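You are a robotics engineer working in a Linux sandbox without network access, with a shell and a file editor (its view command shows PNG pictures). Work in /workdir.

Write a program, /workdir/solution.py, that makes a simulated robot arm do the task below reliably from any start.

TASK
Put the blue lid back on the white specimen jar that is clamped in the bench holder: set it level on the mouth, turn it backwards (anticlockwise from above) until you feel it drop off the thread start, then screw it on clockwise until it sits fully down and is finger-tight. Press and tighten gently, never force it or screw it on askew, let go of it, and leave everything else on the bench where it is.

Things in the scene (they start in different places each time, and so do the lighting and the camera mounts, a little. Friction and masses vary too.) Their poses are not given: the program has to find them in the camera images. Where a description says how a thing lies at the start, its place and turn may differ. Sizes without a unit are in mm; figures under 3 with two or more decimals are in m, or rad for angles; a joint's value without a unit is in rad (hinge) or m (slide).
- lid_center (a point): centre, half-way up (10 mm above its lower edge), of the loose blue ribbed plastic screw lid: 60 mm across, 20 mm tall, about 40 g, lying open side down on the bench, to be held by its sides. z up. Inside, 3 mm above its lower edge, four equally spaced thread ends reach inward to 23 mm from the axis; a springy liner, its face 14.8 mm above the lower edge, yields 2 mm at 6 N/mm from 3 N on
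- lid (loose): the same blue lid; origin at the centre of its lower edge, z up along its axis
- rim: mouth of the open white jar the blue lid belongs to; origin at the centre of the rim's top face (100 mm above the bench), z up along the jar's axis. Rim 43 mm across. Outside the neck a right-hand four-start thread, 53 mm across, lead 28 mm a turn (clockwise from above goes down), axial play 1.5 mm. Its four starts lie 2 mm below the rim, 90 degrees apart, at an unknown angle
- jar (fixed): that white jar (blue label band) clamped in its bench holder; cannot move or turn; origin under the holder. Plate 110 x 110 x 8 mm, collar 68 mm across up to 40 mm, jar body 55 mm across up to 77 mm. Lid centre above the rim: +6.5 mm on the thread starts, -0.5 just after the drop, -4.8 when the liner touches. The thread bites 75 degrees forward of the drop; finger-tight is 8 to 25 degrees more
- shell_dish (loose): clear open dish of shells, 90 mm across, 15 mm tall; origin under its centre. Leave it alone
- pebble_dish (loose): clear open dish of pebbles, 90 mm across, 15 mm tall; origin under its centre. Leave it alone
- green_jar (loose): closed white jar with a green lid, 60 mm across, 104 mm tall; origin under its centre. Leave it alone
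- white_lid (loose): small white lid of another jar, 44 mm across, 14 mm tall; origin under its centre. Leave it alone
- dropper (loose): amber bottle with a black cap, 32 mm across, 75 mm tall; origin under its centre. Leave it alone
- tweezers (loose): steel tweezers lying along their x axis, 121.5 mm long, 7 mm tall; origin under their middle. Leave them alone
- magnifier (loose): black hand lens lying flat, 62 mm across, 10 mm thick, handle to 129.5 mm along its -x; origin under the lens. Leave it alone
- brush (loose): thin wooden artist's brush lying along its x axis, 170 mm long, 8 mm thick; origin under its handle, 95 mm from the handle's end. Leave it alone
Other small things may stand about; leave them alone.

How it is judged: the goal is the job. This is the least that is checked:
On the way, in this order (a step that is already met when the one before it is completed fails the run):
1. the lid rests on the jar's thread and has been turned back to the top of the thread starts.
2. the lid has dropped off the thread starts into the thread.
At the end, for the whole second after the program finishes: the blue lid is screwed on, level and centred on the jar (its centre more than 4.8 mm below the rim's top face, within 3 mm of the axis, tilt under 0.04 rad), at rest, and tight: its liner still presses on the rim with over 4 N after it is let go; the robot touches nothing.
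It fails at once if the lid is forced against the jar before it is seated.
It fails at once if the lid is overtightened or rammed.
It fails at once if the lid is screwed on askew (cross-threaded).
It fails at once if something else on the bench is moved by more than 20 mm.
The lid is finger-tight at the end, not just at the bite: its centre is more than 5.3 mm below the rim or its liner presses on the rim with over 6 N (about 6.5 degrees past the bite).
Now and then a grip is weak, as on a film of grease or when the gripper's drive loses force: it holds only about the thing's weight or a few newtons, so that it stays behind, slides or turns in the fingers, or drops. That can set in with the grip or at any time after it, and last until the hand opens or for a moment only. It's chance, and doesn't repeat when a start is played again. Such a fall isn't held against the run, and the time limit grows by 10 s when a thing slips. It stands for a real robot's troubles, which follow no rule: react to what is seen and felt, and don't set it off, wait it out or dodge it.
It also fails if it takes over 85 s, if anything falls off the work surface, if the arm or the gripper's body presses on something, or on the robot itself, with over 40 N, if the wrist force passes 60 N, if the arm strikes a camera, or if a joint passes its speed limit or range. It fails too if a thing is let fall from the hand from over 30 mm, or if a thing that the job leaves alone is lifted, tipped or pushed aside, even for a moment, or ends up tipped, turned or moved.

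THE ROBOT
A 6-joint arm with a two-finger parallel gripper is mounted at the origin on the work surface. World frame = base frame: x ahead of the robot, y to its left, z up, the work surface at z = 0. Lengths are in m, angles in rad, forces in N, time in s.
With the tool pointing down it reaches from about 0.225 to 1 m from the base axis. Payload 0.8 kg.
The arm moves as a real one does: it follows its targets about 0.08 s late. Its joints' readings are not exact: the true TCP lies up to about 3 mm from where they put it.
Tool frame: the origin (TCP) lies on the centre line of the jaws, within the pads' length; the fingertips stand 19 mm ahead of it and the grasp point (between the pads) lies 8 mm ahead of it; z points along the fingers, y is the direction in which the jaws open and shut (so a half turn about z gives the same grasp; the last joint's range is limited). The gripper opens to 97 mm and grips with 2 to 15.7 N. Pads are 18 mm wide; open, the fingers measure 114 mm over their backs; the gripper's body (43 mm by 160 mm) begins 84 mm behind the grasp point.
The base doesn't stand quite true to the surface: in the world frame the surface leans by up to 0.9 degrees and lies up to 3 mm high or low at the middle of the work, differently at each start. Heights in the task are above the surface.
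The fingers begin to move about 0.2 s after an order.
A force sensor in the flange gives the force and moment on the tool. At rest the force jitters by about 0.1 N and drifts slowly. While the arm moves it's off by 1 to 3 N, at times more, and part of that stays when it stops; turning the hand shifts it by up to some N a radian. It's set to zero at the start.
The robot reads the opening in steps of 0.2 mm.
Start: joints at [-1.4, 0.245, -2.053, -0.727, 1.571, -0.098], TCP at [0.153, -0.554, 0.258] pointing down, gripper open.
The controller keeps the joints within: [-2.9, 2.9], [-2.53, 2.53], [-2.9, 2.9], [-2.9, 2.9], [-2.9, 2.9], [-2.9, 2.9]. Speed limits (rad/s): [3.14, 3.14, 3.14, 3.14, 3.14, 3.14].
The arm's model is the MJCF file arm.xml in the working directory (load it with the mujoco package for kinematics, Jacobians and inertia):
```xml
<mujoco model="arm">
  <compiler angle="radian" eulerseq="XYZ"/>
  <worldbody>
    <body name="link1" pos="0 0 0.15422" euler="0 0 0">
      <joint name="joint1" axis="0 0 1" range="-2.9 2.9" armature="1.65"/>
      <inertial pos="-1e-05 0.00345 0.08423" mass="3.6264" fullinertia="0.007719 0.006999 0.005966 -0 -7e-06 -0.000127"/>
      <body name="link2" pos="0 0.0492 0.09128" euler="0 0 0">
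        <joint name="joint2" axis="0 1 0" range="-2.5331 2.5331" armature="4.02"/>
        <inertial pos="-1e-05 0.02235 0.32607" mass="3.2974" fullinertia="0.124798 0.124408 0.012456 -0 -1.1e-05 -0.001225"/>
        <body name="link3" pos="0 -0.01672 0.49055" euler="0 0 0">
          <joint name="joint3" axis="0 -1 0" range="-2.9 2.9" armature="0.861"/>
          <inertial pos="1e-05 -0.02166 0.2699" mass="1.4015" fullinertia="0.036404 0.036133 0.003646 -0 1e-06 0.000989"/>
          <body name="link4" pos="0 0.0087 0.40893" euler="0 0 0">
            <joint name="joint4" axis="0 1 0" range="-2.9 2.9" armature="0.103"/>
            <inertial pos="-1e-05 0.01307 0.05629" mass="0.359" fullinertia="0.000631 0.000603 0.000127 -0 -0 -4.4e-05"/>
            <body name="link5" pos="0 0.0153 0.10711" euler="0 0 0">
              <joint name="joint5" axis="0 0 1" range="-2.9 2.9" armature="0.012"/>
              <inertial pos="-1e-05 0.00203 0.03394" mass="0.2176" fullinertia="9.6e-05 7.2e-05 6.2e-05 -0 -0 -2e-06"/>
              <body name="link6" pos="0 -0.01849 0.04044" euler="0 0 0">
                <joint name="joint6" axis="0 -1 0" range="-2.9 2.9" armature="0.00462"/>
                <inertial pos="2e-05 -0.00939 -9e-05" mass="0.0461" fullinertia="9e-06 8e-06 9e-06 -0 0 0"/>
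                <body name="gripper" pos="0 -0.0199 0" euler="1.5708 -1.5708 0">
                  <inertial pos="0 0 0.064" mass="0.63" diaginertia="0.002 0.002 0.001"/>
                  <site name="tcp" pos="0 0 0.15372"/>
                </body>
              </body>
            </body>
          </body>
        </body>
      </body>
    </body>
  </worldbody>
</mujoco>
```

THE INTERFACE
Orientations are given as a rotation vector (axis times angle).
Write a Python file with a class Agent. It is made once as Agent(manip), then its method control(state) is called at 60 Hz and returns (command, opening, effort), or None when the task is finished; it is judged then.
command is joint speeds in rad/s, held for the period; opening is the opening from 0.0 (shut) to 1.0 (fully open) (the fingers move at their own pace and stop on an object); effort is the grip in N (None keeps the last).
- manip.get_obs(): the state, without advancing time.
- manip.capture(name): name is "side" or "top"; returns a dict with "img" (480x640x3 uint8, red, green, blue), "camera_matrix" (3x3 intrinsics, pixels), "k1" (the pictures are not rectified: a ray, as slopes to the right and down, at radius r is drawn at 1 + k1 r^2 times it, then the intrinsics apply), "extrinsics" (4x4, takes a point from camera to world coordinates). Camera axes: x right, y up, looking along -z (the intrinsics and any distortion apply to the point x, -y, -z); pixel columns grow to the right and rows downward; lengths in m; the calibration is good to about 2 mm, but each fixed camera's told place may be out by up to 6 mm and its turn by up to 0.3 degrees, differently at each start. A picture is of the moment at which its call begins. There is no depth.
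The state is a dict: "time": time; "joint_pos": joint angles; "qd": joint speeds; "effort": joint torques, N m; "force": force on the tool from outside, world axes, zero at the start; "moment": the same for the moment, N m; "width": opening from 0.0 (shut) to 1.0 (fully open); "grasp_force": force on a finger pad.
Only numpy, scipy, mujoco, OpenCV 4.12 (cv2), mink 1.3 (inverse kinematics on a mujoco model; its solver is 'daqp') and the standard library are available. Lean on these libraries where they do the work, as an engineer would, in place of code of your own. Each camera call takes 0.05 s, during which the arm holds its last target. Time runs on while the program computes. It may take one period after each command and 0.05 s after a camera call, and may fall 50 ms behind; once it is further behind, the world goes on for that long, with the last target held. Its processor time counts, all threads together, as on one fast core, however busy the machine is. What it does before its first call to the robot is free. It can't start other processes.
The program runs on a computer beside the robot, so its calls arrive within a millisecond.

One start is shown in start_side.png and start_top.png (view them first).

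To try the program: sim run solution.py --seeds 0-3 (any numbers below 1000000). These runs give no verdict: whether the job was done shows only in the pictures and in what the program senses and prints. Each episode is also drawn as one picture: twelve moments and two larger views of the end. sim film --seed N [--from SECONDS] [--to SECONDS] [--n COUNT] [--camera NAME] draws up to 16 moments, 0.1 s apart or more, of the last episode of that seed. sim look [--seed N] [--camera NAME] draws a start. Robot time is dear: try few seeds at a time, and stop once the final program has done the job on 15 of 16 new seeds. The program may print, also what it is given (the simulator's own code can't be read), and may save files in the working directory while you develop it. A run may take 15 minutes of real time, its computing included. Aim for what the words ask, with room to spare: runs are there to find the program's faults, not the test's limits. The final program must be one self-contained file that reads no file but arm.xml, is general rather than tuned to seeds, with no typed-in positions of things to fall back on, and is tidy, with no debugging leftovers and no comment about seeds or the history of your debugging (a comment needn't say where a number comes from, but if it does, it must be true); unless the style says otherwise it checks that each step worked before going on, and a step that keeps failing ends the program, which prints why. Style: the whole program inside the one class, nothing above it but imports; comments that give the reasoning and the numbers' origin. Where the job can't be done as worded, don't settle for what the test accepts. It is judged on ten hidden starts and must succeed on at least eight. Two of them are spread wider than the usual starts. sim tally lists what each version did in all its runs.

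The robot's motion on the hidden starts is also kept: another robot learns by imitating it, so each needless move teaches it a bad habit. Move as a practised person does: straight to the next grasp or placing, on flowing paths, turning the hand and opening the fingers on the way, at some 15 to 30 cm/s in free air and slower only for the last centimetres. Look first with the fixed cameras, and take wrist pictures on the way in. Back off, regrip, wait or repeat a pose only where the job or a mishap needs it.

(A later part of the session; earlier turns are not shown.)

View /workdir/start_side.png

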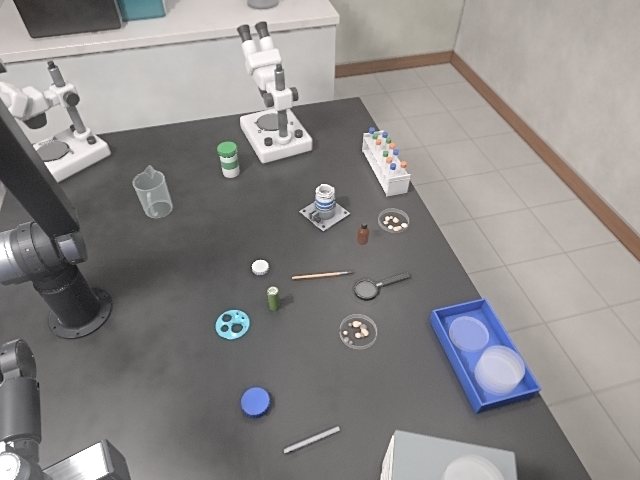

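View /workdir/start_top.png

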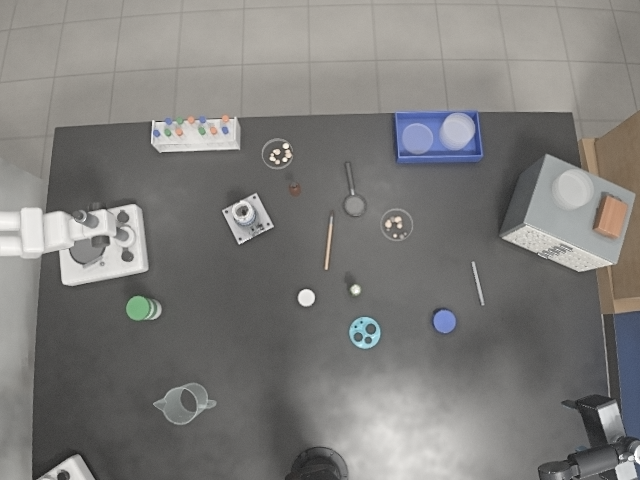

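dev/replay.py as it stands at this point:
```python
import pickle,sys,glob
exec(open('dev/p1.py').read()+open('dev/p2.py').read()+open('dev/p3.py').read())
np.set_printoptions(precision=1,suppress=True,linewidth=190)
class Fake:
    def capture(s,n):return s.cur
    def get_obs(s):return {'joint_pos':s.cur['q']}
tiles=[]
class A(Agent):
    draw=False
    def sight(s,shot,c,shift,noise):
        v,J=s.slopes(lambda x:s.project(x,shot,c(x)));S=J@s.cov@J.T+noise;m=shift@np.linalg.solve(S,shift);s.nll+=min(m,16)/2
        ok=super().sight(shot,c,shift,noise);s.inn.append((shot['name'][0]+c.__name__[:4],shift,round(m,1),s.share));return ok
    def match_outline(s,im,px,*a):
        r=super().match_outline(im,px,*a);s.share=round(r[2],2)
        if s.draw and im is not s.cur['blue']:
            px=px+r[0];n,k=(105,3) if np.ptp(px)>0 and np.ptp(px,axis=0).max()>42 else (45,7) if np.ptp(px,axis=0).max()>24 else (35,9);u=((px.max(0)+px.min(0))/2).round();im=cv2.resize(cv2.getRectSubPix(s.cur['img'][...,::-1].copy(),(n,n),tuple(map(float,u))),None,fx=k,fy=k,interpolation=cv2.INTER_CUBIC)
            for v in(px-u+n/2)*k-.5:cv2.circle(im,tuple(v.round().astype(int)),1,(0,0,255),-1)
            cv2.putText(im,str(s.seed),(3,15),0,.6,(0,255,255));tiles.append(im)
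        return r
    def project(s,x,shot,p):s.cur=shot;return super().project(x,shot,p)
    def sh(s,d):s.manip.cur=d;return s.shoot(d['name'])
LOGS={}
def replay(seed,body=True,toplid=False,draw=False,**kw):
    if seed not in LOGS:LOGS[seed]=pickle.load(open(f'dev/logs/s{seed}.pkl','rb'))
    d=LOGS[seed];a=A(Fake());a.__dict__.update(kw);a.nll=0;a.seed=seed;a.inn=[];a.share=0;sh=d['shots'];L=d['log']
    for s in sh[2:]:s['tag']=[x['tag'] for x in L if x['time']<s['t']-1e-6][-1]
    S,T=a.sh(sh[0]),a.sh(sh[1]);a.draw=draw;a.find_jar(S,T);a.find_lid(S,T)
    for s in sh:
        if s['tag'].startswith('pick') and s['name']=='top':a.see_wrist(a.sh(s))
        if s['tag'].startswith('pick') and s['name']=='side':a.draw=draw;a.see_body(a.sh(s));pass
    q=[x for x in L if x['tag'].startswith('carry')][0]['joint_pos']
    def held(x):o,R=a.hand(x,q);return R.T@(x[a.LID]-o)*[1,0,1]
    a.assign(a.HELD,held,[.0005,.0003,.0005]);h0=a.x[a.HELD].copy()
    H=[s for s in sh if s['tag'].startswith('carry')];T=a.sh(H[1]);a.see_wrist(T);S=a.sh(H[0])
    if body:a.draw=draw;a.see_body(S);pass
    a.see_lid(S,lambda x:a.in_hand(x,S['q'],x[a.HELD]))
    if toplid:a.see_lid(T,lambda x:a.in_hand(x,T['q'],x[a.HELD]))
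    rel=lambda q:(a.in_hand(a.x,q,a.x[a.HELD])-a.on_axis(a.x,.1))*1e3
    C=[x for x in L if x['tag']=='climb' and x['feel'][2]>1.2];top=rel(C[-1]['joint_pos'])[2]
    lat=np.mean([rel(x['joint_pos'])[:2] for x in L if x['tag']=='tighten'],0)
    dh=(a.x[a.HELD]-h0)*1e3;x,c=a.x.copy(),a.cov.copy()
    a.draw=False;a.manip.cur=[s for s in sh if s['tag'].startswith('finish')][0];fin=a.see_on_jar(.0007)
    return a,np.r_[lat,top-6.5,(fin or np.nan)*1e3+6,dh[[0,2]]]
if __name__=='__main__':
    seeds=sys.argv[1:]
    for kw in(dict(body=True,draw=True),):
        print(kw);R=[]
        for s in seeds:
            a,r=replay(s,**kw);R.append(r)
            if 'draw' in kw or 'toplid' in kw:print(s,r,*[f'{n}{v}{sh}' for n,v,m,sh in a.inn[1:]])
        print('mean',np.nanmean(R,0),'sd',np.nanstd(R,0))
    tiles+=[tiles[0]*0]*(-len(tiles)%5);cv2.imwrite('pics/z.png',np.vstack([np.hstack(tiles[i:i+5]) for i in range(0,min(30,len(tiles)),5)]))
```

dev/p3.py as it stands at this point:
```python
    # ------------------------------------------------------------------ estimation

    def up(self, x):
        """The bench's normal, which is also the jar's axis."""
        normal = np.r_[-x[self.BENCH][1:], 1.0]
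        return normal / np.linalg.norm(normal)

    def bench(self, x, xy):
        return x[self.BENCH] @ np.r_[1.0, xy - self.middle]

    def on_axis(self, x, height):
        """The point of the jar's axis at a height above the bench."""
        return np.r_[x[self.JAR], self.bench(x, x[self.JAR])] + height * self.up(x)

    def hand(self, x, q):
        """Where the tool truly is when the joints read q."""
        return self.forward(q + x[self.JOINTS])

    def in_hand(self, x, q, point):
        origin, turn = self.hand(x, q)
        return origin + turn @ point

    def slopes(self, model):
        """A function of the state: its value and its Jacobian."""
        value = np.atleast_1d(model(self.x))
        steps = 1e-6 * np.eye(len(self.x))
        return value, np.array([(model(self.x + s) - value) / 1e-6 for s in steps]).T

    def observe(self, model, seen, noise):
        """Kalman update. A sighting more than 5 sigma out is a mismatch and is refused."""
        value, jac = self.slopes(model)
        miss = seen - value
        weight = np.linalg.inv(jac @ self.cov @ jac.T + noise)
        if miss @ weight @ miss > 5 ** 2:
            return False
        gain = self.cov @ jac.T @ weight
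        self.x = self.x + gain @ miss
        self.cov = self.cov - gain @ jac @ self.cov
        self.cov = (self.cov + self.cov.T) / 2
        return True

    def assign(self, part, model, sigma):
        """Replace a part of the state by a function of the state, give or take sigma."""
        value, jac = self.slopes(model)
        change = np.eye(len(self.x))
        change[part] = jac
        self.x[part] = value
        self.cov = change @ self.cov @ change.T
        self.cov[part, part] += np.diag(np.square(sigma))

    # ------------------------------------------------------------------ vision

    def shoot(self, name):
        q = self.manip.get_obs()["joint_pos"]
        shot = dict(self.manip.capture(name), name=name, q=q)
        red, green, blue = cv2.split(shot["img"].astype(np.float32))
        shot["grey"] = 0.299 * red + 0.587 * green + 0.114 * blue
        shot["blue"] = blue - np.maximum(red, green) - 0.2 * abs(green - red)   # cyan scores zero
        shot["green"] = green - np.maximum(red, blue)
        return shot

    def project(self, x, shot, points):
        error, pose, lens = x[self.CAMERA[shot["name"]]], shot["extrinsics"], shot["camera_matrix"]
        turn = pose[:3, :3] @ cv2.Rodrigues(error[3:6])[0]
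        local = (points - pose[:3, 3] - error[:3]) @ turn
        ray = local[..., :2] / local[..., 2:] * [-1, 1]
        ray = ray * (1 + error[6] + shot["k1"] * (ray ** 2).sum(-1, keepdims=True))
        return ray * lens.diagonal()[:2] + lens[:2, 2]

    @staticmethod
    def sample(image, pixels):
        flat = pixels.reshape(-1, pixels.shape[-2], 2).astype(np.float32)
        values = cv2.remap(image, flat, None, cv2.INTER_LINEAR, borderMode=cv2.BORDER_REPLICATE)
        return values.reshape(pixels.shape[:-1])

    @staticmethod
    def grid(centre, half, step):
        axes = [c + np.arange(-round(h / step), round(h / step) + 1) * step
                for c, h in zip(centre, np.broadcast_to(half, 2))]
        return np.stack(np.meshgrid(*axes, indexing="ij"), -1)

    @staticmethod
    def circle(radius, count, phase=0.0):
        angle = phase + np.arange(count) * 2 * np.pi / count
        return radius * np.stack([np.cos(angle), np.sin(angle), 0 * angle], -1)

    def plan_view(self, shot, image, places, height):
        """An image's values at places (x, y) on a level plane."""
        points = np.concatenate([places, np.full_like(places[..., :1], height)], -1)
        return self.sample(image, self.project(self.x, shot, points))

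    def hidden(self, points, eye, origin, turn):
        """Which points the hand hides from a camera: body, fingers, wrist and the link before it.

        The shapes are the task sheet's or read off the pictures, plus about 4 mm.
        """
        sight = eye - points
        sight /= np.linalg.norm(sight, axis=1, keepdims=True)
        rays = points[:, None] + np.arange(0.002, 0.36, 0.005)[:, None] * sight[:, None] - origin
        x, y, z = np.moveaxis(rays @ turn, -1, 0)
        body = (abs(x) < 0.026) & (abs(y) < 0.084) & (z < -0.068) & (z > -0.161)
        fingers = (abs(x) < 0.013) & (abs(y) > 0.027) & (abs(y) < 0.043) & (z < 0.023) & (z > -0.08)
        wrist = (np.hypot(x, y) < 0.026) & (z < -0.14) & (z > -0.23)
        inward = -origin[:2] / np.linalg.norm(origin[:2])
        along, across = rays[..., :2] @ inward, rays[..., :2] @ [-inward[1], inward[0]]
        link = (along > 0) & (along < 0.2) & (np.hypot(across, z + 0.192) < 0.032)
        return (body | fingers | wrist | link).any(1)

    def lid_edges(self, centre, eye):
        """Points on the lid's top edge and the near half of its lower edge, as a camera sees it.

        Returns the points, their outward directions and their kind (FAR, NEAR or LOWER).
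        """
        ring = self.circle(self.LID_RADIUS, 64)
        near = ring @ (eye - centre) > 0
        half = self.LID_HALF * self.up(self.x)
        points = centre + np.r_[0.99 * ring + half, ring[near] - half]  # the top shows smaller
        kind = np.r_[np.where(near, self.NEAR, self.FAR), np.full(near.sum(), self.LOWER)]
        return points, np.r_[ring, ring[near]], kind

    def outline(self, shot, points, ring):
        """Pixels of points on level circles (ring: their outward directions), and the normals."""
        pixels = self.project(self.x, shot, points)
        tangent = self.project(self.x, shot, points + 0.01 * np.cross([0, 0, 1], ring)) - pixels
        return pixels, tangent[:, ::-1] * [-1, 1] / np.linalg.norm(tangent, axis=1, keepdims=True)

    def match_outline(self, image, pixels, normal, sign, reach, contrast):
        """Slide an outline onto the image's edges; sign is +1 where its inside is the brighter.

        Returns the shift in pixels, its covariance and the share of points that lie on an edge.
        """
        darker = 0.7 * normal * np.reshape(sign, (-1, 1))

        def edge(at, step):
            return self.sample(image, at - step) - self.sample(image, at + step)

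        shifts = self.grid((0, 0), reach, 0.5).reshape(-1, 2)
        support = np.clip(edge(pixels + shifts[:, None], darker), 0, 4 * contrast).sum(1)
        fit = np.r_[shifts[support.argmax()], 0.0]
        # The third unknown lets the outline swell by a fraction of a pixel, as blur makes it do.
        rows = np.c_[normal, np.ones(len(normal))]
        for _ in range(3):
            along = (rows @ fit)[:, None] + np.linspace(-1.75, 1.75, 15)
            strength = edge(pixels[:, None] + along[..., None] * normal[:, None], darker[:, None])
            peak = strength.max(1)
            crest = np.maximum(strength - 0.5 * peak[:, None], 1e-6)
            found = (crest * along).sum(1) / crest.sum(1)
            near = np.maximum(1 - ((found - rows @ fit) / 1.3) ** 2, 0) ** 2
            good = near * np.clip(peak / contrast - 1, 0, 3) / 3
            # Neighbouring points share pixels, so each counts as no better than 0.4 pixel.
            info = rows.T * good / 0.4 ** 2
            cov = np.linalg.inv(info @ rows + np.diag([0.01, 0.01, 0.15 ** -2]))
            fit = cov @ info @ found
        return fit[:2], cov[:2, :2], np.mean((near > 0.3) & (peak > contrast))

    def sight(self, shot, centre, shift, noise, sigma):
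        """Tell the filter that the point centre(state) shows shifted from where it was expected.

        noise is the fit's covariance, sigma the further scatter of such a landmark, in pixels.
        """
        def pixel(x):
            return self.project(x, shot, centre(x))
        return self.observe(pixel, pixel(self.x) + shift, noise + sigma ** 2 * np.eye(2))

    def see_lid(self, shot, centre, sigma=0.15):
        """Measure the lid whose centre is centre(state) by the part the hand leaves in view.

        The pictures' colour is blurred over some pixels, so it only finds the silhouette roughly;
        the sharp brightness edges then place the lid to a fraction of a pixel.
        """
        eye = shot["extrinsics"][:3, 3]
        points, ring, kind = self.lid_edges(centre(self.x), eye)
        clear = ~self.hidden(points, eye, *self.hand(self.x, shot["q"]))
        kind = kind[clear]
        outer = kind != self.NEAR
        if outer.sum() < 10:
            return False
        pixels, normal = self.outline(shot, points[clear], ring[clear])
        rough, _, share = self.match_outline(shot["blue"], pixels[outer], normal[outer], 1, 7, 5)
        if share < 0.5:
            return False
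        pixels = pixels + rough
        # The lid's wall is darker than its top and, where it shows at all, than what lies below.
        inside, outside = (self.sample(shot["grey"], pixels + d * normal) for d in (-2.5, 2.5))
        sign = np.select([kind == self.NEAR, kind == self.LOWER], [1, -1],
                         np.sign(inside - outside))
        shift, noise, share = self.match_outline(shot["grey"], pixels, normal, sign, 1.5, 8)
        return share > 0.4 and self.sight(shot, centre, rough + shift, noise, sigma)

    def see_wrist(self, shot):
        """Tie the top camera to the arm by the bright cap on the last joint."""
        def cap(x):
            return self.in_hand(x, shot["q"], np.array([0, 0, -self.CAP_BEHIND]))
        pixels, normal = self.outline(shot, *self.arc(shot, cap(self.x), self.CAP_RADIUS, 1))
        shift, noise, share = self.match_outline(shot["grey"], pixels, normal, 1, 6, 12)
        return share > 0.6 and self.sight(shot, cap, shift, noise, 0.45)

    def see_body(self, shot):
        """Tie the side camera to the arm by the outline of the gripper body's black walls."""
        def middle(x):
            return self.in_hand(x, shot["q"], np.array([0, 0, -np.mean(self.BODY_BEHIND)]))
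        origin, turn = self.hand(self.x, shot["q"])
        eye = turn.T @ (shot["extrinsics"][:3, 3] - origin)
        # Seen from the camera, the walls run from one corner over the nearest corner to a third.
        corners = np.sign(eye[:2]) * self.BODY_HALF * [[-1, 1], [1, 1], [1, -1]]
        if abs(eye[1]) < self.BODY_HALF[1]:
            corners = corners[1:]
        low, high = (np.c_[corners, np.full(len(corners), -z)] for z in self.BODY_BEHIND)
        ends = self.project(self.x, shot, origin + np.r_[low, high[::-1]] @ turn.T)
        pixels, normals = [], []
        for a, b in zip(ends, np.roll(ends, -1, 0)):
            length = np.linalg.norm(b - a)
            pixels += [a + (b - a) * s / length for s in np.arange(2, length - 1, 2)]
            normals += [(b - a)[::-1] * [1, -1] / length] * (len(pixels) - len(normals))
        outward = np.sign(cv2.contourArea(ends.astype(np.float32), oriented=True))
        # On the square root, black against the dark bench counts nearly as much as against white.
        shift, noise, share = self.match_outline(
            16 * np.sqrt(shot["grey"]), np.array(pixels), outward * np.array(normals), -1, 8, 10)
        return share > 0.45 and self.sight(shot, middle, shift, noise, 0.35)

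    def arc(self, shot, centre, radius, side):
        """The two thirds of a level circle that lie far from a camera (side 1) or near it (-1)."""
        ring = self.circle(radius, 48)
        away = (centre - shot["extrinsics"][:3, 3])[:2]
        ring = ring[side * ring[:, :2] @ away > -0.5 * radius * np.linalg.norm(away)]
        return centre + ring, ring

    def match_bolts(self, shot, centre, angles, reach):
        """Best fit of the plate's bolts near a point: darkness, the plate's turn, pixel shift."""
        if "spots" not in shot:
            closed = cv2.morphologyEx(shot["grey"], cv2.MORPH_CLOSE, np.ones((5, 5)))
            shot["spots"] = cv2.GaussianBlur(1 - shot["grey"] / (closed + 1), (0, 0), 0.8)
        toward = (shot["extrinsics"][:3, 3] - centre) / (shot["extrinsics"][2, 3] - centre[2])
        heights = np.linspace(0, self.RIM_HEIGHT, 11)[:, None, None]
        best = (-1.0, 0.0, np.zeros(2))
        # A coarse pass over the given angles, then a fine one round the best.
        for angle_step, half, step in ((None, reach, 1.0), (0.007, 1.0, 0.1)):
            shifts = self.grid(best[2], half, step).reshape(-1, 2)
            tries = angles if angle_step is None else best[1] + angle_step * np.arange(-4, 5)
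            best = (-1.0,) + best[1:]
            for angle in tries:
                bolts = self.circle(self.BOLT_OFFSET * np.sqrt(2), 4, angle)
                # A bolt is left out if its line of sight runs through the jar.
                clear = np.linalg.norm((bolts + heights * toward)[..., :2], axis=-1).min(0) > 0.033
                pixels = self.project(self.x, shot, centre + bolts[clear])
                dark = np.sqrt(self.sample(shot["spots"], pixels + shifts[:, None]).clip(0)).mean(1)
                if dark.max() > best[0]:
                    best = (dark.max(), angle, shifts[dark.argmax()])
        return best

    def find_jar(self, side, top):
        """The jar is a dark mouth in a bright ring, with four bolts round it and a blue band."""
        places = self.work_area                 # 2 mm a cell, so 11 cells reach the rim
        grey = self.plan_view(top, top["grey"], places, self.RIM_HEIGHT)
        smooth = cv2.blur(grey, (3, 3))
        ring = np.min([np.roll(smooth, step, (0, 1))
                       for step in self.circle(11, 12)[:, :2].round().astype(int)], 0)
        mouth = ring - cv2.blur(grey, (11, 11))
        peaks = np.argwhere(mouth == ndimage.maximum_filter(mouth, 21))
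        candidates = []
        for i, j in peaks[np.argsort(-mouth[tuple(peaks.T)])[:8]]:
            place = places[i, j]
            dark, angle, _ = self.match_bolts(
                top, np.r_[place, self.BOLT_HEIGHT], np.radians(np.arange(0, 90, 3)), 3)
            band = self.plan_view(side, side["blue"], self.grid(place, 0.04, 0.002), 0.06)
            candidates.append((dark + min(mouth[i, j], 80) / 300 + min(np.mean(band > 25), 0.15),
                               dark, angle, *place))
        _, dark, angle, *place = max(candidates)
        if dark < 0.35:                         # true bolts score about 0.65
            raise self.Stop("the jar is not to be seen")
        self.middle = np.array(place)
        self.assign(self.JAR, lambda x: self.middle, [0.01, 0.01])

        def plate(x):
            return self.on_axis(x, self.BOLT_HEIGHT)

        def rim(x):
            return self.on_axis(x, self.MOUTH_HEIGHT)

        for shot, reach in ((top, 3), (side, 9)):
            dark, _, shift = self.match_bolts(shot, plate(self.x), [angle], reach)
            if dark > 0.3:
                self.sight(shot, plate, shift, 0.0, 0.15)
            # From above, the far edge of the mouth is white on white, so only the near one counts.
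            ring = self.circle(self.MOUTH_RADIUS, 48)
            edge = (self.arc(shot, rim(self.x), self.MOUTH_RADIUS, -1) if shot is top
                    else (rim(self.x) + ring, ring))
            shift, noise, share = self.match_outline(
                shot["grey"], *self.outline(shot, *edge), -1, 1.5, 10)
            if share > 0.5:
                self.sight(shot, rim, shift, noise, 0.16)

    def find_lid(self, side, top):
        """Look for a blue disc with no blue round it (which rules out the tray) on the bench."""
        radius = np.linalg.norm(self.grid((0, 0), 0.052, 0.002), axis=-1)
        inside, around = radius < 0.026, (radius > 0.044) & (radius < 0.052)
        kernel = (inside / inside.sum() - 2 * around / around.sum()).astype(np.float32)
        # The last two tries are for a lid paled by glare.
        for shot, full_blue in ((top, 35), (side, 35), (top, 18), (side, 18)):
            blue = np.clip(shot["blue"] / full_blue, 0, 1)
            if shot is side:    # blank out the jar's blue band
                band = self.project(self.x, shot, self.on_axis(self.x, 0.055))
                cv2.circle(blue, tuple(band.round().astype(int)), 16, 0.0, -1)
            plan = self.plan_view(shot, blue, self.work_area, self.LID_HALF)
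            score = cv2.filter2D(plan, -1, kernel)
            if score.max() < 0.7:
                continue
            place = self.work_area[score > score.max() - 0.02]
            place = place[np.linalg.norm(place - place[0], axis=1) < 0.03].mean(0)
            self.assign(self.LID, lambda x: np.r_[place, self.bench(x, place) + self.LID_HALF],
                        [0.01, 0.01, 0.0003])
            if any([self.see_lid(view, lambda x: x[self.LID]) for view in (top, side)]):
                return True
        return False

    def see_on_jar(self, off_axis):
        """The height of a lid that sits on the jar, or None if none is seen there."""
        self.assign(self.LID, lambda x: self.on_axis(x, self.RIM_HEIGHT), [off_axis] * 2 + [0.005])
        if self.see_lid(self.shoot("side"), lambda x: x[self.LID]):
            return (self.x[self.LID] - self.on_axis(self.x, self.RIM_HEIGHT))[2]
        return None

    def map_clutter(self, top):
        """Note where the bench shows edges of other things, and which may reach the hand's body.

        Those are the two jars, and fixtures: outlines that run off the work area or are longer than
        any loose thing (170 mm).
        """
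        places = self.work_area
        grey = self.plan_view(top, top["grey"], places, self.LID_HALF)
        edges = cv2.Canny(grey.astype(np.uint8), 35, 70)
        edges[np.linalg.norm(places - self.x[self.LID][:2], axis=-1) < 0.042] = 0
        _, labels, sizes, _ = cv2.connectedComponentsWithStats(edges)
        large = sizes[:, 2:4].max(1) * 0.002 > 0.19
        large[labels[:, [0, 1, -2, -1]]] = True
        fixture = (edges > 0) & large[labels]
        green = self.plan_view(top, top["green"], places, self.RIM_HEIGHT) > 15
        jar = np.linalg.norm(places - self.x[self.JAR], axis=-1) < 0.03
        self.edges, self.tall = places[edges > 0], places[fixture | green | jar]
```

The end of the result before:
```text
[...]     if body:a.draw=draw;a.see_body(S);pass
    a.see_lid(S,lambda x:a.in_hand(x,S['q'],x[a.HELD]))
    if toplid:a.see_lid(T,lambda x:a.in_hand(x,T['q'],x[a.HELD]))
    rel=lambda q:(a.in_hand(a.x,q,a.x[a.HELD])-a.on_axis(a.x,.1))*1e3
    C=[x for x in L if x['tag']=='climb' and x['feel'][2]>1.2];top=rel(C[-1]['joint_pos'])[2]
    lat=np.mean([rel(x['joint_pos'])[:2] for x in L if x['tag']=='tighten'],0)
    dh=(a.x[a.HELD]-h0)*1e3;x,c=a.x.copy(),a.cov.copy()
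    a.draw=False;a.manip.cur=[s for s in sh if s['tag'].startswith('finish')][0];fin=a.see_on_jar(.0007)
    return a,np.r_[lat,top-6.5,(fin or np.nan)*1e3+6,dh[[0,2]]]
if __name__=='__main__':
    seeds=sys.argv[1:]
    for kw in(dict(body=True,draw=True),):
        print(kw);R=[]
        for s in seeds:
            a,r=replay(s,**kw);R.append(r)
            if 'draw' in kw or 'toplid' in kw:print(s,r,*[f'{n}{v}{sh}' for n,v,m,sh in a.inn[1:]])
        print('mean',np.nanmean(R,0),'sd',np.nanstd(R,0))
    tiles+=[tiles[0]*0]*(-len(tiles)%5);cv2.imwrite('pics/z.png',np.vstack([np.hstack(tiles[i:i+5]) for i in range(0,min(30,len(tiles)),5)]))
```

```bash
cd /workdir && sed -i 's/def sight(s,shot,c,shift,noise):/def sight(s,shot,c,shift,noise,sigma):/; s/S=J@s.cov@J.T+noise;/S=J@s.cov@J.T+noise+sigma**2*np.eye(2);/; s/super().sight(shot,c,shift,noise)/super().sight(shot,c,shift,noise,sigma)/' dev/replay.py && cat > dev/r202.py <<'P'
import sys;sys.path.insert(0,'dev')
from replay import *
import replay as rp
seed=sys.argv[1]
d=pickle.load(open(f'dev/logs/s{seed}.pkl','rb'));a=A(Fake());a.nll=0;a.seed=seed;a.inn=[];a.share=0;sh=d['shots'];L=d['log']
for s in sh[2:]:s['tag']=[x['tag'] for x in L if x['time']<s['t']-1e-6][-1]
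print([(s['name'],round(s['t'],1),s['tag']) for s in sh])
S,T=a.sh(sh[0]),a.sh(sh[1]);a.draw=True;a.find_jar(S,T);a.find_lid(S,T)
a.see_body(a.sh(sh[2]));a.see_wrist(a.sh(sh[3]))
q=[x for x in L if x['tag'].startswith('carry')][0]['joint_pos']
def held(x):o,R=a.hand(x,q);return R.T@(x[a.LID]-o)*[1,0,1]
a.assign(a.HELD,held,[.0005,.0003,.0005]);print(a.x[a.HELD]*1e3)
S,T=a.sh(sh[4]),a.sh(sh[5]);print(a.see_wrist(T),a.see_body(S),a.see_lid(S,lambda x:a.in_hand(x,S['q'],x[a.HELD])),a.see_lid(T,lambda x:a.in_hand(x,T['q'],x[a.HELD]),.35))
for i in a.inn:print(i)
print(a.x*1e3)
tiles+=[tiles[0]*0]*(-len(tiles)%5);cv2.imwrite('pics/z.png',np.vstack([np.hstack(tiles[i:i+5]) for i in range(0,min(30,len(tiles)),5)]))
P
python dev/r202.py 202
```

View /workdir/pics/z.png

```text
[('side', 0.0, ''), ('top', 0.0, ''), ('side', 3.3, 'pick/glide'), ('top', 3.3, 'pick/glide'), ('side', 7.7, 'carry/wait'), ('top', 7.7, 'carry/wait'), ('side', 11.7, 'let_go'), ('top', 11.7, 'let_go'), ('side', 11.9, 'find_again/wait'), ('top', 11.9, 'find_again/wait'), ('side', 12.8, 'pick/glide'), ('top', 12.8, 'pick/glide'), ('side', 17.1, 'carry/wait'), ('top', 17.1, 'carry/wait'), ('side', 32.4, 'let_go'), ('top', 32.4, 'let_go'), ('side', 32.6, 'find_again/wait'), ('top', 32.6, 'find_again/wait'), ('side', 33.5, 'pick/glide'), ('top', 33.5, 'pick/glide'), ('side', 37.8, 'carry/wait'), ('top', 37.8, 'carry/wait'), ('side', 58.0, 'let_go'), ('top', 58.0, 'let_go'), ('side', 58.1, 'find_again/wait'), ('top', 58.1, 'find_again/wait'), ('side', 59.0, 'pick/glide'), ('top', 59.0, 'pick/glide'), ('side', 63.4, 'carry/wait'), ('top', 63.4, 'carry/wait'), ('side', 66.9, 'climb'), ('top', 66.9, 'climb')]
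[ 0.1  0.  14.2]
False True False True
('tplat', array([0.2, 0. ]), np.float64(0.0), 0)
('trim', array([-0.2,  0.1]), np.float64(0.3), np.float64(1.0))
('splat', array([2.1, 0.4]), np.float64(1.0), np.float64(1.0))
('srim', array([-1.3,  1.4]), np.float64(35.6), np.float64(0.6))
('t<lam', array([-0.4,  0. ]), np.float64(0.0), np.float64(0.67))
('s<lam', array([-3.5, -4.2]), np.float64(47.2), np.float64(0.96))
('smidd', array([ 0.2, -3.6]), np.float64(7.7), np.float64(0.96))
('smidd', array([ 0.6, -0.8]), np.float64(2.5), np.float64(0.91))
('s<lam', array([-3.5, -3.5]), np.float64(45.1), np.float64(0.92))
('t<lam', array([-0.7,  0.3]), np.float64(0.8), np.float64(0.54))
[  -2.1   -2.8   -2.3   -1.4    1.8    1.6   -0.2    0.3   -3.6   -1.9   -0.2   -2.5    0.1    1.     0.8   -1.6    1.5   -0.7    0.2   -0.    -3.3    1.8   -5.1  446.3  164.7  461.  -186.
    8.6   -0.9    0.    14.1]
```

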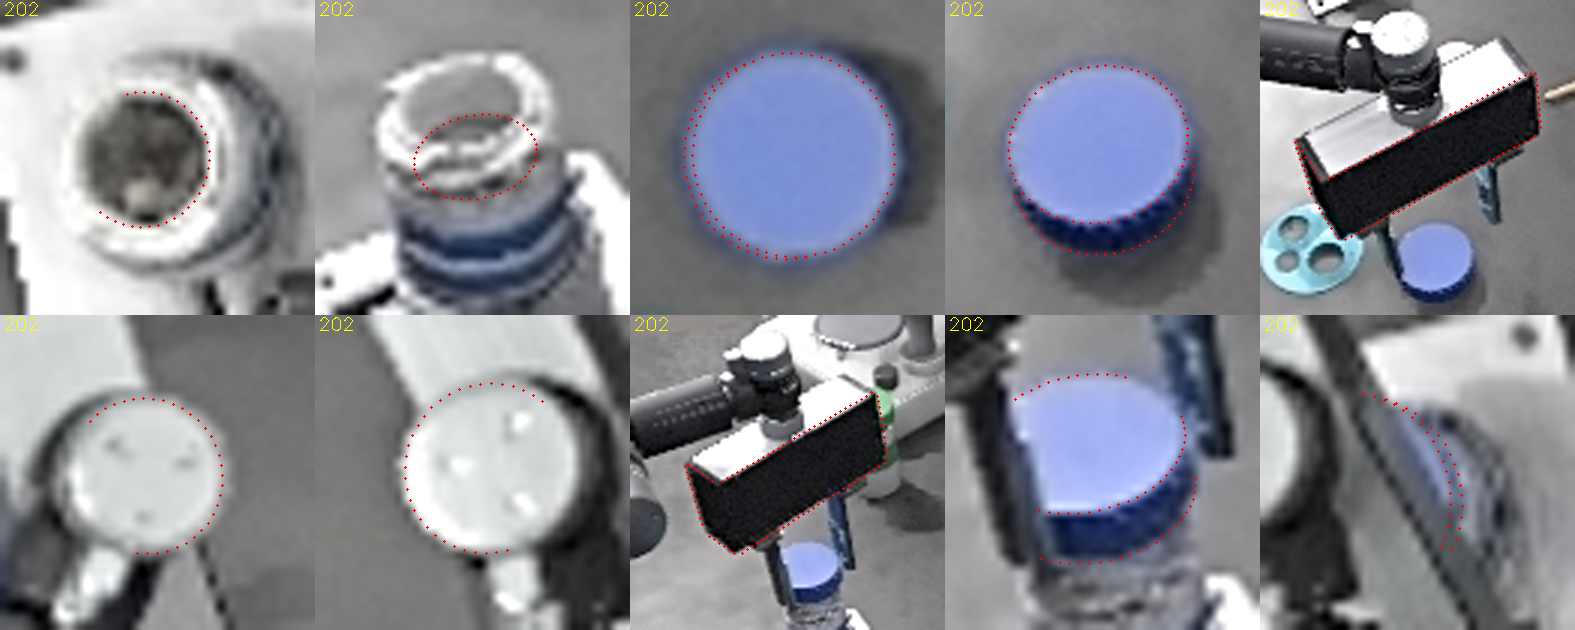

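```bash
cd /workdir && cat > dev/b1.py <<'P'
import sys;sys.path.insert(0,'dev')
from replay import *
d=pickle.load(open(f'dev/logs/s202.pkl','rb'));a=A(Fake());a.nll=0;a.seed=0;a.inn=[];a.share=0;sh=d['shots']
S,T=a.sh(sh[0]),a.sh(sh[1])
calls=[]
mb=a.match_bolts
def m(shot,c,ang,reach):
    r=mb(shot,c,ang,reach)
    px=a.project(a.x,shot,c+a.circle(a.BOLT_OFFSET*2**.5,4,r[1]));calls.append((shot,r,px));return r
a.match_bolts=m
a.find_jar(S,T)
shot,r,px=calls[-1];print(r,calls[-2][1])
u=px.mean(0).round();n,k=90,8
out=[]
for im in(shot['img'][...,::-1].copy(),cv2.cvtColor((shot['spots']*400).clip(0,255).astype(np.uint8),cv2.COLOR_GRAY2BGR)):
    im=cv2.resize(cv2.getRectSubPix(im,(n+1,n+1),tuple(map(float,u))),None,fx=k,fy=k,interpolation=cv2.INTER_CUBIC)
    for v in(px-u+(n+1)/2)*k-.5:cv2.circle(im,tuple(v.round().astype(int)),3,(0,255,0),-1)
    for v in(px+r[2]-u+(n+1)/2)*k-.5:cv2.circle(im,tuple(v.round().astype(int)),3,(0,0,255),-1)
    out.append(im)
cv2.imwrite('pics/z.png',np.hstack(out))
P
python dev/b1.py; ls dev dev/logs; ls probe* 2>/dev/null | head
```

View /workdir/pics/z.png

```text
(np.float32(0.73057526), np.float64(1.0191975511965976), array([2.1, 0.4])) (np.float32(0.660423), np.float64(1.0471975511965976), array([0.2, 0. ]))
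dev:
a1.py
a2.py
a3.py
a4.py
b1.py
cal.py
cap_1799215169779.pkl
cap_1799215170200.pkl
cap_1799215197736.pkl
cap_1799215199387.pkl
cap_1799215199480.pkl
cap_1799215199803.pkl
cap_1799215206373.pkl
cap_1799215207514.pkl
cap_1799215208042.pkl
cap_1799215208162.pkl
cap_1799215214549.pkl
cap_1799215215102.pkl
cap_1799222567657.pkl
cap_1799222567703.pkl
cap_1799222567792.pkl
cap_1799222568084.pkl
cap_1799222582157.pkl
cap_1799222582624.pkl
cap_1799222583328.pkl
cap_1799222583440.pkl
cap_1799222596435.pkl
cap_1799222596818.pkl
cap_1799222597234.pkl
cap_1799222597737.pkl
cap_1799222610724.pkl
cap_1799222611203.pkl
cap_1799222611488.pkl
cap_1799222612367.pkl
cap_1799222625138.pkl
cap_1799222625892.pkl
cap_1799222626183.pkl
cap_1799222627297.pkl
cap_1799222639565.pkl
cap_1799222639992.pkl
cap_1799222640665.pkl
cap_1799222642027.pkl
cap_1799222653719.pkl
cap_1799222654124.pkl
cap_1799222654994.pkl
cap_1799222656616.pkl
cap_1799222667708.pkl
cap_1799222667713.pkl
cap_1799222669093.pkl
cap_1799222671012.pkl
cap_1799222679566.pkl
cap_1799222680730.pkl
cap_1799222681001.pkl
cap_1799222682818.pkl
e1_1799215438.pkl
e1_1799215442.pkl
exp1.py
go.sh
id.py
id2.py
last.txt
logged.py
logs
mont.py
p1.py
p2.py
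p3.py
plot.py
probe.py
r202.py
replay.py
show.py
show2.py
stat.py
sub.py
t1.py
t2.py
t3.py
t4.py
t5.py
t6.py
v0.py
v20.py
wrap.py
zoom.py

dev/logs:
s0.pkl
s1.pkl
s10.pkl
s11.pkl
s12.pkl
s13.pkl
s14.pkl
s15.pkl
s16.pkl
s17.pkl
s18.pkl
s19.pkl
s2.pkl
s20.pkl
s202.pkl
s21.pkl
s22.pkl
s23.pkl
s24.pkl
s25.pkl
s26.pkl
s27.pkl
s3.pkl
s4.pkl
s5.pkl
s6.pkl
s7.pkl
s8.pkl
s9.pkl
```

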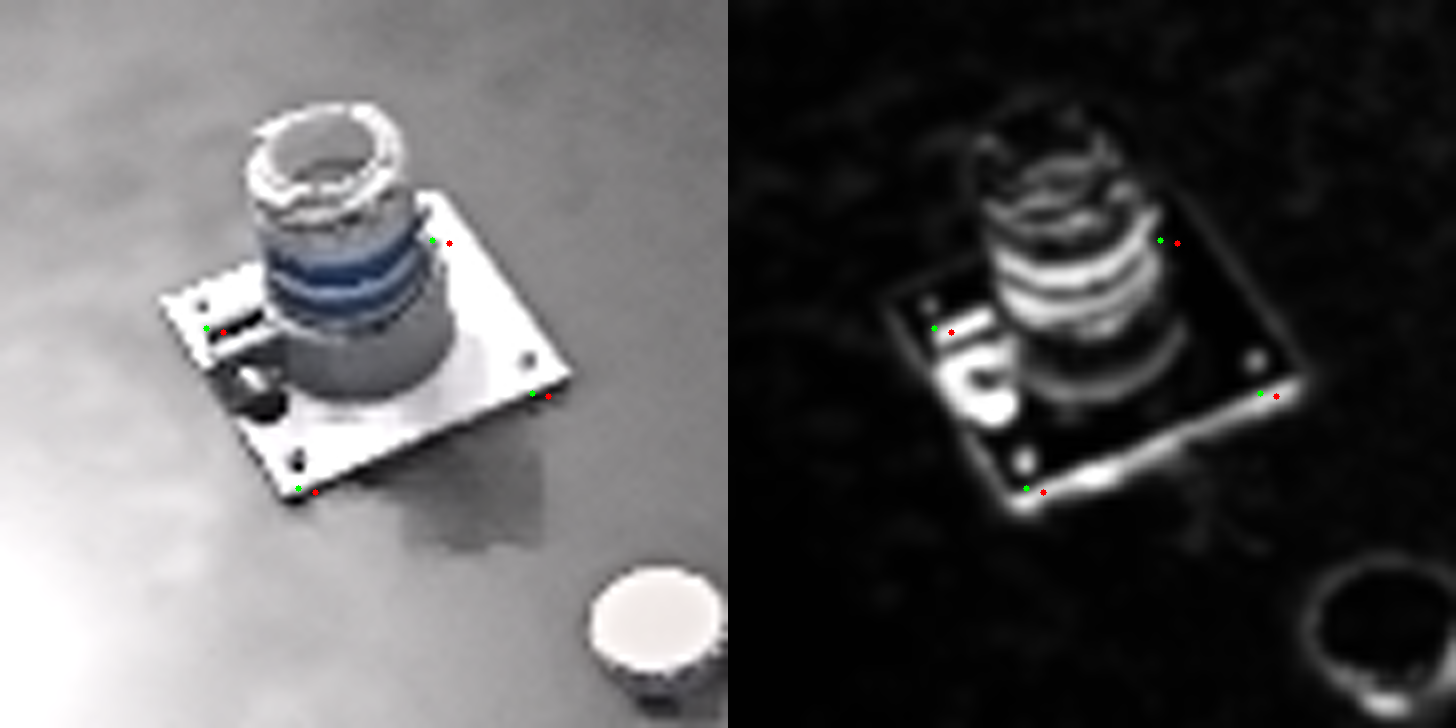

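```bash
cd /workdir && cat dev/probe.py | head -20; cat > dev/b2.py <<'P'
import sys;sys.path.insert(0,'dev')
from replay import *
starts=[]
for f in sorted(glob.glob('dev/cap_*.pkl')):
    d=pickle.load(open(f,'rb'));starts.append((f[-10:-4],d))
print(type(starts[0][1]), starts[0][1].keys() if isinstance(starts[0][1],dict) else len(starts[0][1]))
P
python dev/b2.py; cat dev/t6.py
```

```text
import numpy as np, pickle, time, os
class Agent:
    def __init__(s,m):
        d={n:m.capture(n) for n in ('side','top')}
        pickle.dump(d,open('dev/cap_%d.pkl'%int(time.time()*1000),'wb'))
    def control(s,st): return None
<class 'dict'> dict_keys(['side', 'top', 'obs'])
import gc,time
exec(open('dev/t1.py').read().split("class A(")[0])
class A(Agent):
    def match_bolts(s,*a): r=super().match_bolts(*a);s.b.append(round(float(r[0]),2));return r
    def sight(s,shot,c,*a): ok=super().sight(shot,c,*a);s.ok+=ok;return ok
tiles=[]
for f in sorted(glob.glob('dev/cap_*.pkl')):
    gc.collect();a=A(Fake(pickle.load(open(f,'rb'))));a.b=[];a.ok=0;S,T=a.shoot('side'),a.shoot('top');a.find_jar(S,T);ok=a.find_lid(S,T);a.map_clutter(T)
    a.pose=np.r_[.153,-.554,.258,-1.3];a.unloaded=[(-1.3,0)];a.jar_yaw=a.choose_jar_yaw(S,T);y=a.choose_grasp_yaw();l=a.x[a.LID].copy()
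    print(ok,a.ok,a.x[a.JAR],l[:2],a.b,round(a.jar_yaw,2),round(y,2))
    im=T['img'][...,::-1].copy();P=lambda p:a.project(a.x,T,np.c_[p,np.full(len(p),.01)]).round().astype(int)
    for pts,c in((a.edges,(0,255,255)),(a.tall,(0,0,255))):
        u=P(pts);u=u[(u>=0).all(1)&(u<[640,480]).all(1)];im[u[:,1],u[:,0]]=c
    for h in([.009,.047],[.022,.08]):cv2.polylines(im,[P(l[:2]+(np.array([[1,1],[1,-1],[-1,-1],[-1,1]])*h)@a.facing(y)[:2,:2].T)],True,(0,255,0))
    cv2.drawMarker(im,tuple(a.project(a.x,T,a.on_axis(a.x,.1)).round().astype(int)),(255,0,255),0,10)
    tiles.append(im[130:370,120:520])
cv2.imwrite('pics/z.png',np.vstack([np.hstack(tiles[i:i+5]) for i in range(8,48,5)]))
```

```bash
cd /workdir && python - <<'P'
exec(open('dev/sub.py').read())
sub('dev/p3.py',
("""            closed = cv2.morphologyEx(shot["grey"], cv2.MORPH_CLOSE, np.ones((5, 5)))
""","""            # A spot is filled in by a short line in any direction; a dark edge or slot is not.
            ends = (3 + self.circle(3, 12)[:, :2]).round().astype(int)
            lines = [cv2.line(np.zeros((7, 7), np.uint8), a, b, 1) for a, b in zip(ends, ends[6:])]
            closed = np.min([cv2.morphologyEx(shot["grey"], cv2.MORPH_CLOSE, k) for k in lines], 0)
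"""))
P
cat > dev/b2.py <<'P'
import sys,pickle,glob,gc,numpy as np,cv2
np.set_printoptions(precision=1,suppress=True,linewidth=220)
def load(src):
    g={};exec(src,g);return g['Agent']
Old=load(open('dev/v20.py').read());New=load(open('dev/p1.py').read()+open('dev/p2.py').read()+open('dev/p3.py').read())
class Fake:
    def __init__(s,d):s.d=d
    def capture(s,n):return s.d[n]
    def get_obs(s):return {'joint_pos':np.array([-1.4,.245,-2.053,-.727,1.571,-.098])}
def starts():
    for f in sorted(glob.glob('dev/cap_*.pkl')):yield f[-10:-4],pickle.load(open(f,'rb'))
    for f in sorted(glob.glob('dev/logs/s*.pkl')):
        n=int(f[10:-4])
        if n>11:sh=pickle.load(open(f,'rb'))['shots'];yield str(n),dict(side=sh[0],top=sh[1])
def run(B,d):
    class A(B):
        def match_bolts(s,shot,c,ang,reach):
            r=super().match_bolts(shot,c,ang,reach);s.b.append(r)
            if shot['name']=='side':
                toward=(shot["extrinsics"][:3,3]-c)/(shot["extrinsics"][2,3]-c[2]);h=np.linspace(0,.1,11)[:,None,None]
                bolts=s.circle(s.BOLT_OFFSET*2**.5,4,r[1]);clear=np.linalg.norm((bolts+h*toward)[...,:2],axis=-1).min(0)>.033
                sh=s.grid((0,0),9,.5).reshape(-1,2);px=s.project(s.x,shot,c+bolts[clear])
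                dk=np.sqrt(s.sample(shot['spots'],px+sh[:,None]).clip(0)).mean(1);s.second=dk[np.linalg.norm(sh-r[2],axis=1)>2.5].max()
            return r
        def sight(s,shot,c,shift,noise,sigma):
            v,J=s.slopes(lambda x:s.project(x,shot,c(x)));S=J@s.cov@J.T+noise+sigma**2*np.eye(2);s.m[shot['name'][0]+c.__name__[:3]]=round(float(shift@np.linalg.solve(S,shift)),1)
            return super().sight(shot,c,shift,noise,sigma)
    a=A(Fake(d));a.b=[];a.m={};S,T=a.shoot('side'),a.shoot('top');a.find_jar(S,T);a.find_lid(S,T);return a
if __name__=='__main__':
  for n,d in starts():
    gc.collect();o,a=run(Old,d),run(New,d);c=sorted(b[0] for b in a.b[:8])
    print(n,'old %.2f/%.2f'%(o.b[-1][0],o.second),'new %.2f/%.2f'%(a.b[-1][0],a.second),'top %.2f/%.2f'%(c[-1],c[-2]),'shift',a.b[-1][2],'d',a.b[-1][2]-o.b[-1][2],a.b[-2][2]-o.b[-2][2],list(a.m.values())[1:])
P
timeout 900 python dev/b2.py
```

```text
169779 old 0.67/0.61 new 0.64/0.34 top 0.61/0.30 shift [-2.4  0.4] d [0. 0.] [0. 0.] [0.6, 1.3, 3.7, 0.0, 1.5]
170200 old 0.67/0.43 new 0.65/0.36 top 0.62/0.24 shift [3.5 3.9] d [ 0.  -0.2] [-0.1 -0.1] [0.6, 3.9, 5.7, 0.0, 0.1]
197736 old 0.58/0.58 new 0.55/0.42 top 0.65/0.29 shift [ 1.  -1.2] d [ 0.1 -0.1] [0. 0.] [0.3, 0.6, 0.6, 0.1, 0.5]
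199387 old 0.60/0.44 new 0.48/0.26 top 0.62/0.28 shift [-1.1  1.1] d [0. 0.] [0. 0.] [1.6, 0.7, 2.2, 0.0, 6.3]
199480 old 0.73/0.47 new 0.71/0.30 top 0.66/0.29 shift [-0.1  0.1] d [0.  0.1] [-0.2  0.2] [3.7, 0.0, 1.2, 0.1, 5.2]
199803 old 0.72/0.61 new 0.71/0.35 top 0.64/0.34 shift [1.  0.7] d [-0.2 -0.2] [-0.1 -0.1] [3.0, 0.3, 7.7, 0.0, 1.9]
206373 old 0.68/0.49 new 0.59/0.23 top 0.63/0.29 shift [ 1.9 -2.9] d [-0.1  0.1] [0. 0.] [1.1, 3.1, 1.2, 0.0, 0.3]
207514 old 0.71/0.49 new 0.69/0.29 top 0.64/0.28 shift [-1.8 -1.4] d [0. 0.] [0. 0.] [1.3, 1.0, 0.5, 0.0, 0.2]
208042 old 0.64/0.51 new 0.58/0.30 top 0.70/0.24 shift [-0.4  0.6] d [0.  0.1] [0. 0.] [0.2, 0.1, 0.0, 0.0, 0.3]
208162 old 0.69/0.52 new 0.68/0.28 top 0.63/0.27 shift [-4.3  0.8] d [ 0.  -0.3] [0. 0.] [1.2, 3.7, 1.1, 0.0, 1.2]
214549 old 0.61/0.45 new 0.53/0.20 top 0.57/0.23 shift [-2.5 -1.9] d [-0.3  0.3] [0. 0.] [0.8, 2.3, 2.8, 0.0, 1.4]
215102 old 0.62/0.42 new 0.54/0.23 top 0.63/0.28 shift [ 2.4 -0.3] d [0. 0.] [0. 0.] [0.3, 1.4, 0.5, 0.0, 0.6]
567657 old 0.77/0.48 new 0.76/0.40 top 0.65/0.22 shift [-2.4  2.2] d [0. 0.] [0. 0.] [5.3, 1.8, 9.7, 0.0, 3.9]
567703 old 0.57/0.40 new 0.48/0.21 top 0.68/0.23 shift [-0.8  3.3] d [0. 0.] [0. 0.] [2.9, 3.1, 0.1, 0.0, 1.0]
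567792 old 0.73/0.46 new 0.72/0.32 top 0.63/0.23 shift [1.  1.8] d [0. 0.] [0. 0.] [2.3, 0.6, 4.1, 0.0, 0.3]
568084 old 0.61/0.52 new 0.54/0.31 top 0.62/0.26 shift [-0.6  0.1] d [-0.1  0.4] [0. 0.] [2.2, 0.1, 1.2, 0.1, 0.1]
582157 old 0.64/0.57 new 0.53/0.41 top 0.64/0.28 shift [-1.8  0.7] d [-0.2  0.5] [0. 0.] [1.4, 0.9, 0.1, 0.0, 2.2]
582624 old 0.64/0.39 new 0.59/0.23 top 0.63/0.43 shift [-0.8  0.2] d [0. 0.] [0.1 0. ] [2.8, 0.2, 0.5, 0.0, 0.3]
583328 old 0.58/0.55 new 0.40/0.25 top 0.56/0.22 shift [-1.8  2.9] d [0.  0.1] [0. 0.] [1.9, 3.4, 4.5, 0.0, 1.2]
583440 old 0.75/0.51 new 0.73/0.32 top 0.64/0.29 shift [0.3 0.1] d [ 0.  -0.3] [ 0.1 -0.2] [0.7, 0.0, 1.2, 0.0, 0.0]
596435 old 0.64/0.45 new 0.55/0.23 top 0.62/0.27 shift [ 1.1 -3.1] d [0.  0.2] [0. 0.] [0.4, 3.1, 0.3, 0.0, 1.4]
596818 old 0.77/0.45 new 0.76/0.36 top 0.63/0.34 shift [-2.  -6.8] d [0. 0.] [0. 0.] [3.9, 6.9, 5.3, 0.0, 0.3]
597234 old 0.73/0.51 new 0.70/0.32 top 0.60/0.26 shift [ 4.4 -0.7] d [0. 0.] [0. 0.] [4.4, 3.9, 4.0, 0.0, 0.9]
597737 old 0.66/0.51 new 0.59/0.34 top 0.63/0.30 shift [ 0.5 -3.4] d [0. 0.] [0.1 0. ] [0.4, 2.9, 0.0, 0.0, 4.1]
610724 old 0.64/0.48 new 0.56/0.26 top 0.65/0.35 shift [1.3 4. ] d [0. 0.] [0. 0.] [1.6, 4.9, 3.5, 0.0, 2.9]
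611203 old 0.62/0.51 new 0.54/0.27 top 0.63/0.28 shift [-2.6  0.3] d [0.3 0.2] [0. 0.] [2.2, 1.6, 3.0, 0.0, 0.6]
611488 old 0.72/0.61 new 0.69/0.34 top 0.60/0.26 shift [ 0.5 -3. ] d [ 0.  -0.1] [-0.1 -0.1] [1.1, 1.4, 15.1, 0.0, 2.5]
612367 old 0.74/0.42 new 0.72/0.38 top 0.66/0.33 shift [4.6 2.5] d [0. 0.] [-0.1 -0.2] [0.8, 4.3, 5.5, 0.0, 1.8]
625138 old 0.64/0.53 new 0.57/0.35 top 0.58/0.20 shift [2.2 0.1] d [-0.3  0. ] [0. 0.] [0.5, 1.1, 5.3, 0.0, 1.9]
625892 old 0.57/0.41 new 0.48/0.20 top 0.63/0.28 shift [1.5 0. ] d [0.  0.1] [0. 0.] [4.7, 0.6, 2.1, 0.0, 2.5]
626183 old 0.68/0.54 new 0.64/0.31 top 0.61/0.33 shift [4.2 1.1] d [ 0.1 -0.1] [0. 0.] [0.3, 2.9, 2.6, 0.0, 2.5]
627297 old 0.69/0.44 new 0.64/0.22 top 0.67/0.28 shift [ 0.7 -0.7] d [0.  0.1] [0. 0.] [3.0, 0.3, 0.9, 0.0, 0.0]
639565 old 0.63/0.50 new 0.56/0.33 top 0.70/0.30 shift [-1.1  2. ] d [0.  0.2] [0. 0.] [4.4, 1.4, 1.2, 0.0, 0.7]
639992 old 0.69/0.55 new 0.61/0.30 top 0.62/0.27 shift [ 1.4 -2.5] d [0. 0.] [0. 0.] [0.5, 1.8, 1.6, 0.0, 3.0]
640665 old 0.65/0.51 new 0.56/0.24 top 0.57/0.24 shift [3.3 1. ] d [0.1 0.1] [0. 0.] [1.8, 2.9, 1.1, 0.1, 1.5]
642027 old 0.73/0.52 new 0.71/0.31 top 0.63/0.29 shift [-1.3  1.1] d [0. 0.] [0. 0.] [2.1, 0.6, 3.8, 0.0, 1.5]
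653719 old 0.67/0.41 new 0.64/0.23 top 0.61/0.25 shift [-7.3  0.8] d [-0.1  0. ] [0. 0.] [5.6, 10.1, 1.8, 0.0, 0.0]
654124 old 0.64/0.57 new 0.56/0.38 top 0.58/0.33 shift [ 0.7 -0.3] d [0.  0.1] [-0.1 -0.1] [1.1, 0.1, 3.3, 0.0, 0.1]
654994 old 0.68/0.55 new 0.62/0.40 top 0.64/0.26 shift [-1.3  0.8] d [0. 0.] [0. 0.] [2.1, 0.6, 1.5, 0.0, 0.2]
656616 old 0.64/0.51 new 0.58/0.34 top 0.60/0.25 shift [-1.7  0. ] d [0. 0.] [0. 0.] [1.9, 0.7, 3.8, 0.0, 1.6]
667708 old 0.67/0.42 new 0.64/0.26 top 0.61/0.25 shift [0.9 0.1] d [0.  0.1] [0. 0.] [3.9, 0.2, 2.1, 0.0, 4.2]
667713 old 0.73/0.46 new 0.71/0.23 top 0.62/0.26 shift [-0.9  1.7] d [-0.1  0.1] [-0.1 -0. ] [2.3, 0.7, 0.8, 0.0, 0.8]
669093 old 0.72/0.53 new 0.68/0.24 top 0.62/0.32 shift [0.7 3.3] d [-0.1  0. ] [0. 0.] [4.3, 1.8, 6.3, 0.0, 1.0]
671012 old 0.66/0.44 new 0.57/0.24 top 0.63/0.28 shift [ 0.7 -0.2] d [-0.3  0.1] [0. 0.] [3.6, 0.1, 0.4, 0.0, 0.0]
679566 old 0.59/0.56 new 0.51/0.44 top 0.58/0.20 shift [-0.1  5.4] d [ 1.3 -3.9] [0. 0.] [0.8, 7.8, 11.7, 0.2, 1.2]
680730 old 0.62/0.51 new 0.62/0.34 top 0.64/0.29 shift [-3.8 -2.9] d [0. 0.] [0. 0.] [1.2, 3.7, 10.3, 0.0, 0.1]
681001 old 0.74/0.42 new 0.72/0.26 top 0.63/0.26 shift [ 2.7 -1.8] d [0. 0.] [0. 0.] [3.5, 1.9, 0.0, 0.0, 0.1]
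682818 old 0.65/0.54 new 0.59/0.37 top 0.62/0.23 shift [ 0.5 -1.9] d [-0.3  0. ] [0. 0.] [9.2, 1.1, 0.7, 0.1, 0.1]
12 old 0.79/0.47 new 0.78/0.34 top 0.63/0.24 shift [-0.2 -0.4] d [0. 0.] [0. 0.] [0.7, 0.0, 2.9, 0.0, 5.6]
13 old 0.61/0.57 new 0.61/0.48 top 0.59/0.27 shift [-4.1  2.7] d [0. 0.] [0. 0.] [0.7, 5.0, 22.5, 0.0, 2.1]
14 old 0.75/0.44 new 0.73/0.35 top 0.62/0.29 shift [0.8 2.6] d [0.  0.1] [0. 0.] [0.1, 1.3, 0.9, 0.0, 0.1]
15 old 0.62/0.47 new 0.47/0.28 top 0.63/0.22 shift [-0.7  0.9] d [0.  0.1] [0. 0.] [2.5, 0.4, 0.4, 0.0, 0.2]
16 old 0.76/0.40 new 0.75/0.33 top 0.63/0.36 shift [ 3.1 -1.8] d [0. 0.] [0. 0.] [0.8, 2.1, 0.2, 0.0, 0.4]
17 old 0.67/0.55 new 0.61/0.31 top 0.62/0.23 shift [2.2 1.4] d [0.1 0.3] [-0.1  0. ] [3.2, 1.5, 7.8, 0.0, 1.9]
18 old 0.74/0.49 new 0.72/0.24 top 0.64/0.23 shift [-0.4 -1.5] d [0. 0.] [0. 0.] [5.1, 0.5, 7.1, 0.0, 3.3]
19 old 0.71/0.37 new 0.70/0.31 top 0.64/0.26 shift [-1.2  1.8] d [0. 0.] [0. 0.] [1.0, 0.8, 1.5, 0.0, 0.1]
20 old 0.68/0.44 new 0.66/0.25 top 0.60/0.22 shift [ 1.3 -0.4] d [0.1 0.1] [0. 0.] [2.6, 0.3, 1.3, 0.0, 4.4]
202 old 0.73/0.68 new 0.54/0.49 top 0.64/0.26 shift [-0.3 -3.3] d [-2.4 -3.7] [0. 0.] [0.3, 2.9, 3.4, 0.0, 1.8]
21 old 0.61/0.45 new 0.55/0.24 top 0.59/0.22 shift [-3.3  4.3] d [0.  0.7] [0. 0.] [5.6, 8.0, 13.0, 0.1, 0.4]
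22 old 0.70/0.50 new 0.67/0.30 top 0.66/0.24 shift [-0.9 -0.9] d [0. 0.] [0. 0.] [0.2, 0.3, 5.6, 0.0, 1.4]
23 old 0.65/0.34 new 0.59/0.21 top 0.66/0.29 shift [-3.4  0.9] d [0.1 0.3] [0.  0.1] [0.6, 3.1, 2.8, 0.0, 4.9]
24 old 0.71/0.37 new 0.70/0.28 top 0.64/0.24 shift [3.5 5.8] d [0. 0.] [0. 0.] [7.4, 7.3, 5.3, 0.0, 1.0]
25 old 0.66/0.50 new 0.58/0.22 top 0.61/0.25 shift [ 1.4 -2.4] d [0.  0.2] [0. 0.] [3.5, 1.9, 6.7, 0.1, 2.5]
26 old 0.59/0.53 new 0.51/0.33 top 0.60/0.31 shift [2.2 0.3] d [0.  0.1] [0. 0.] [0.1, 1.2, 2.2, 0.0, 4.7]
27 old 0.69/0.56 new 0.63/0.31 top 0.59/0.28 shift [-1.5 -0.5] d [0.  0.1] [0. 0.] [0.2, 0.5, 0.5, 0.0, 2.1]
```

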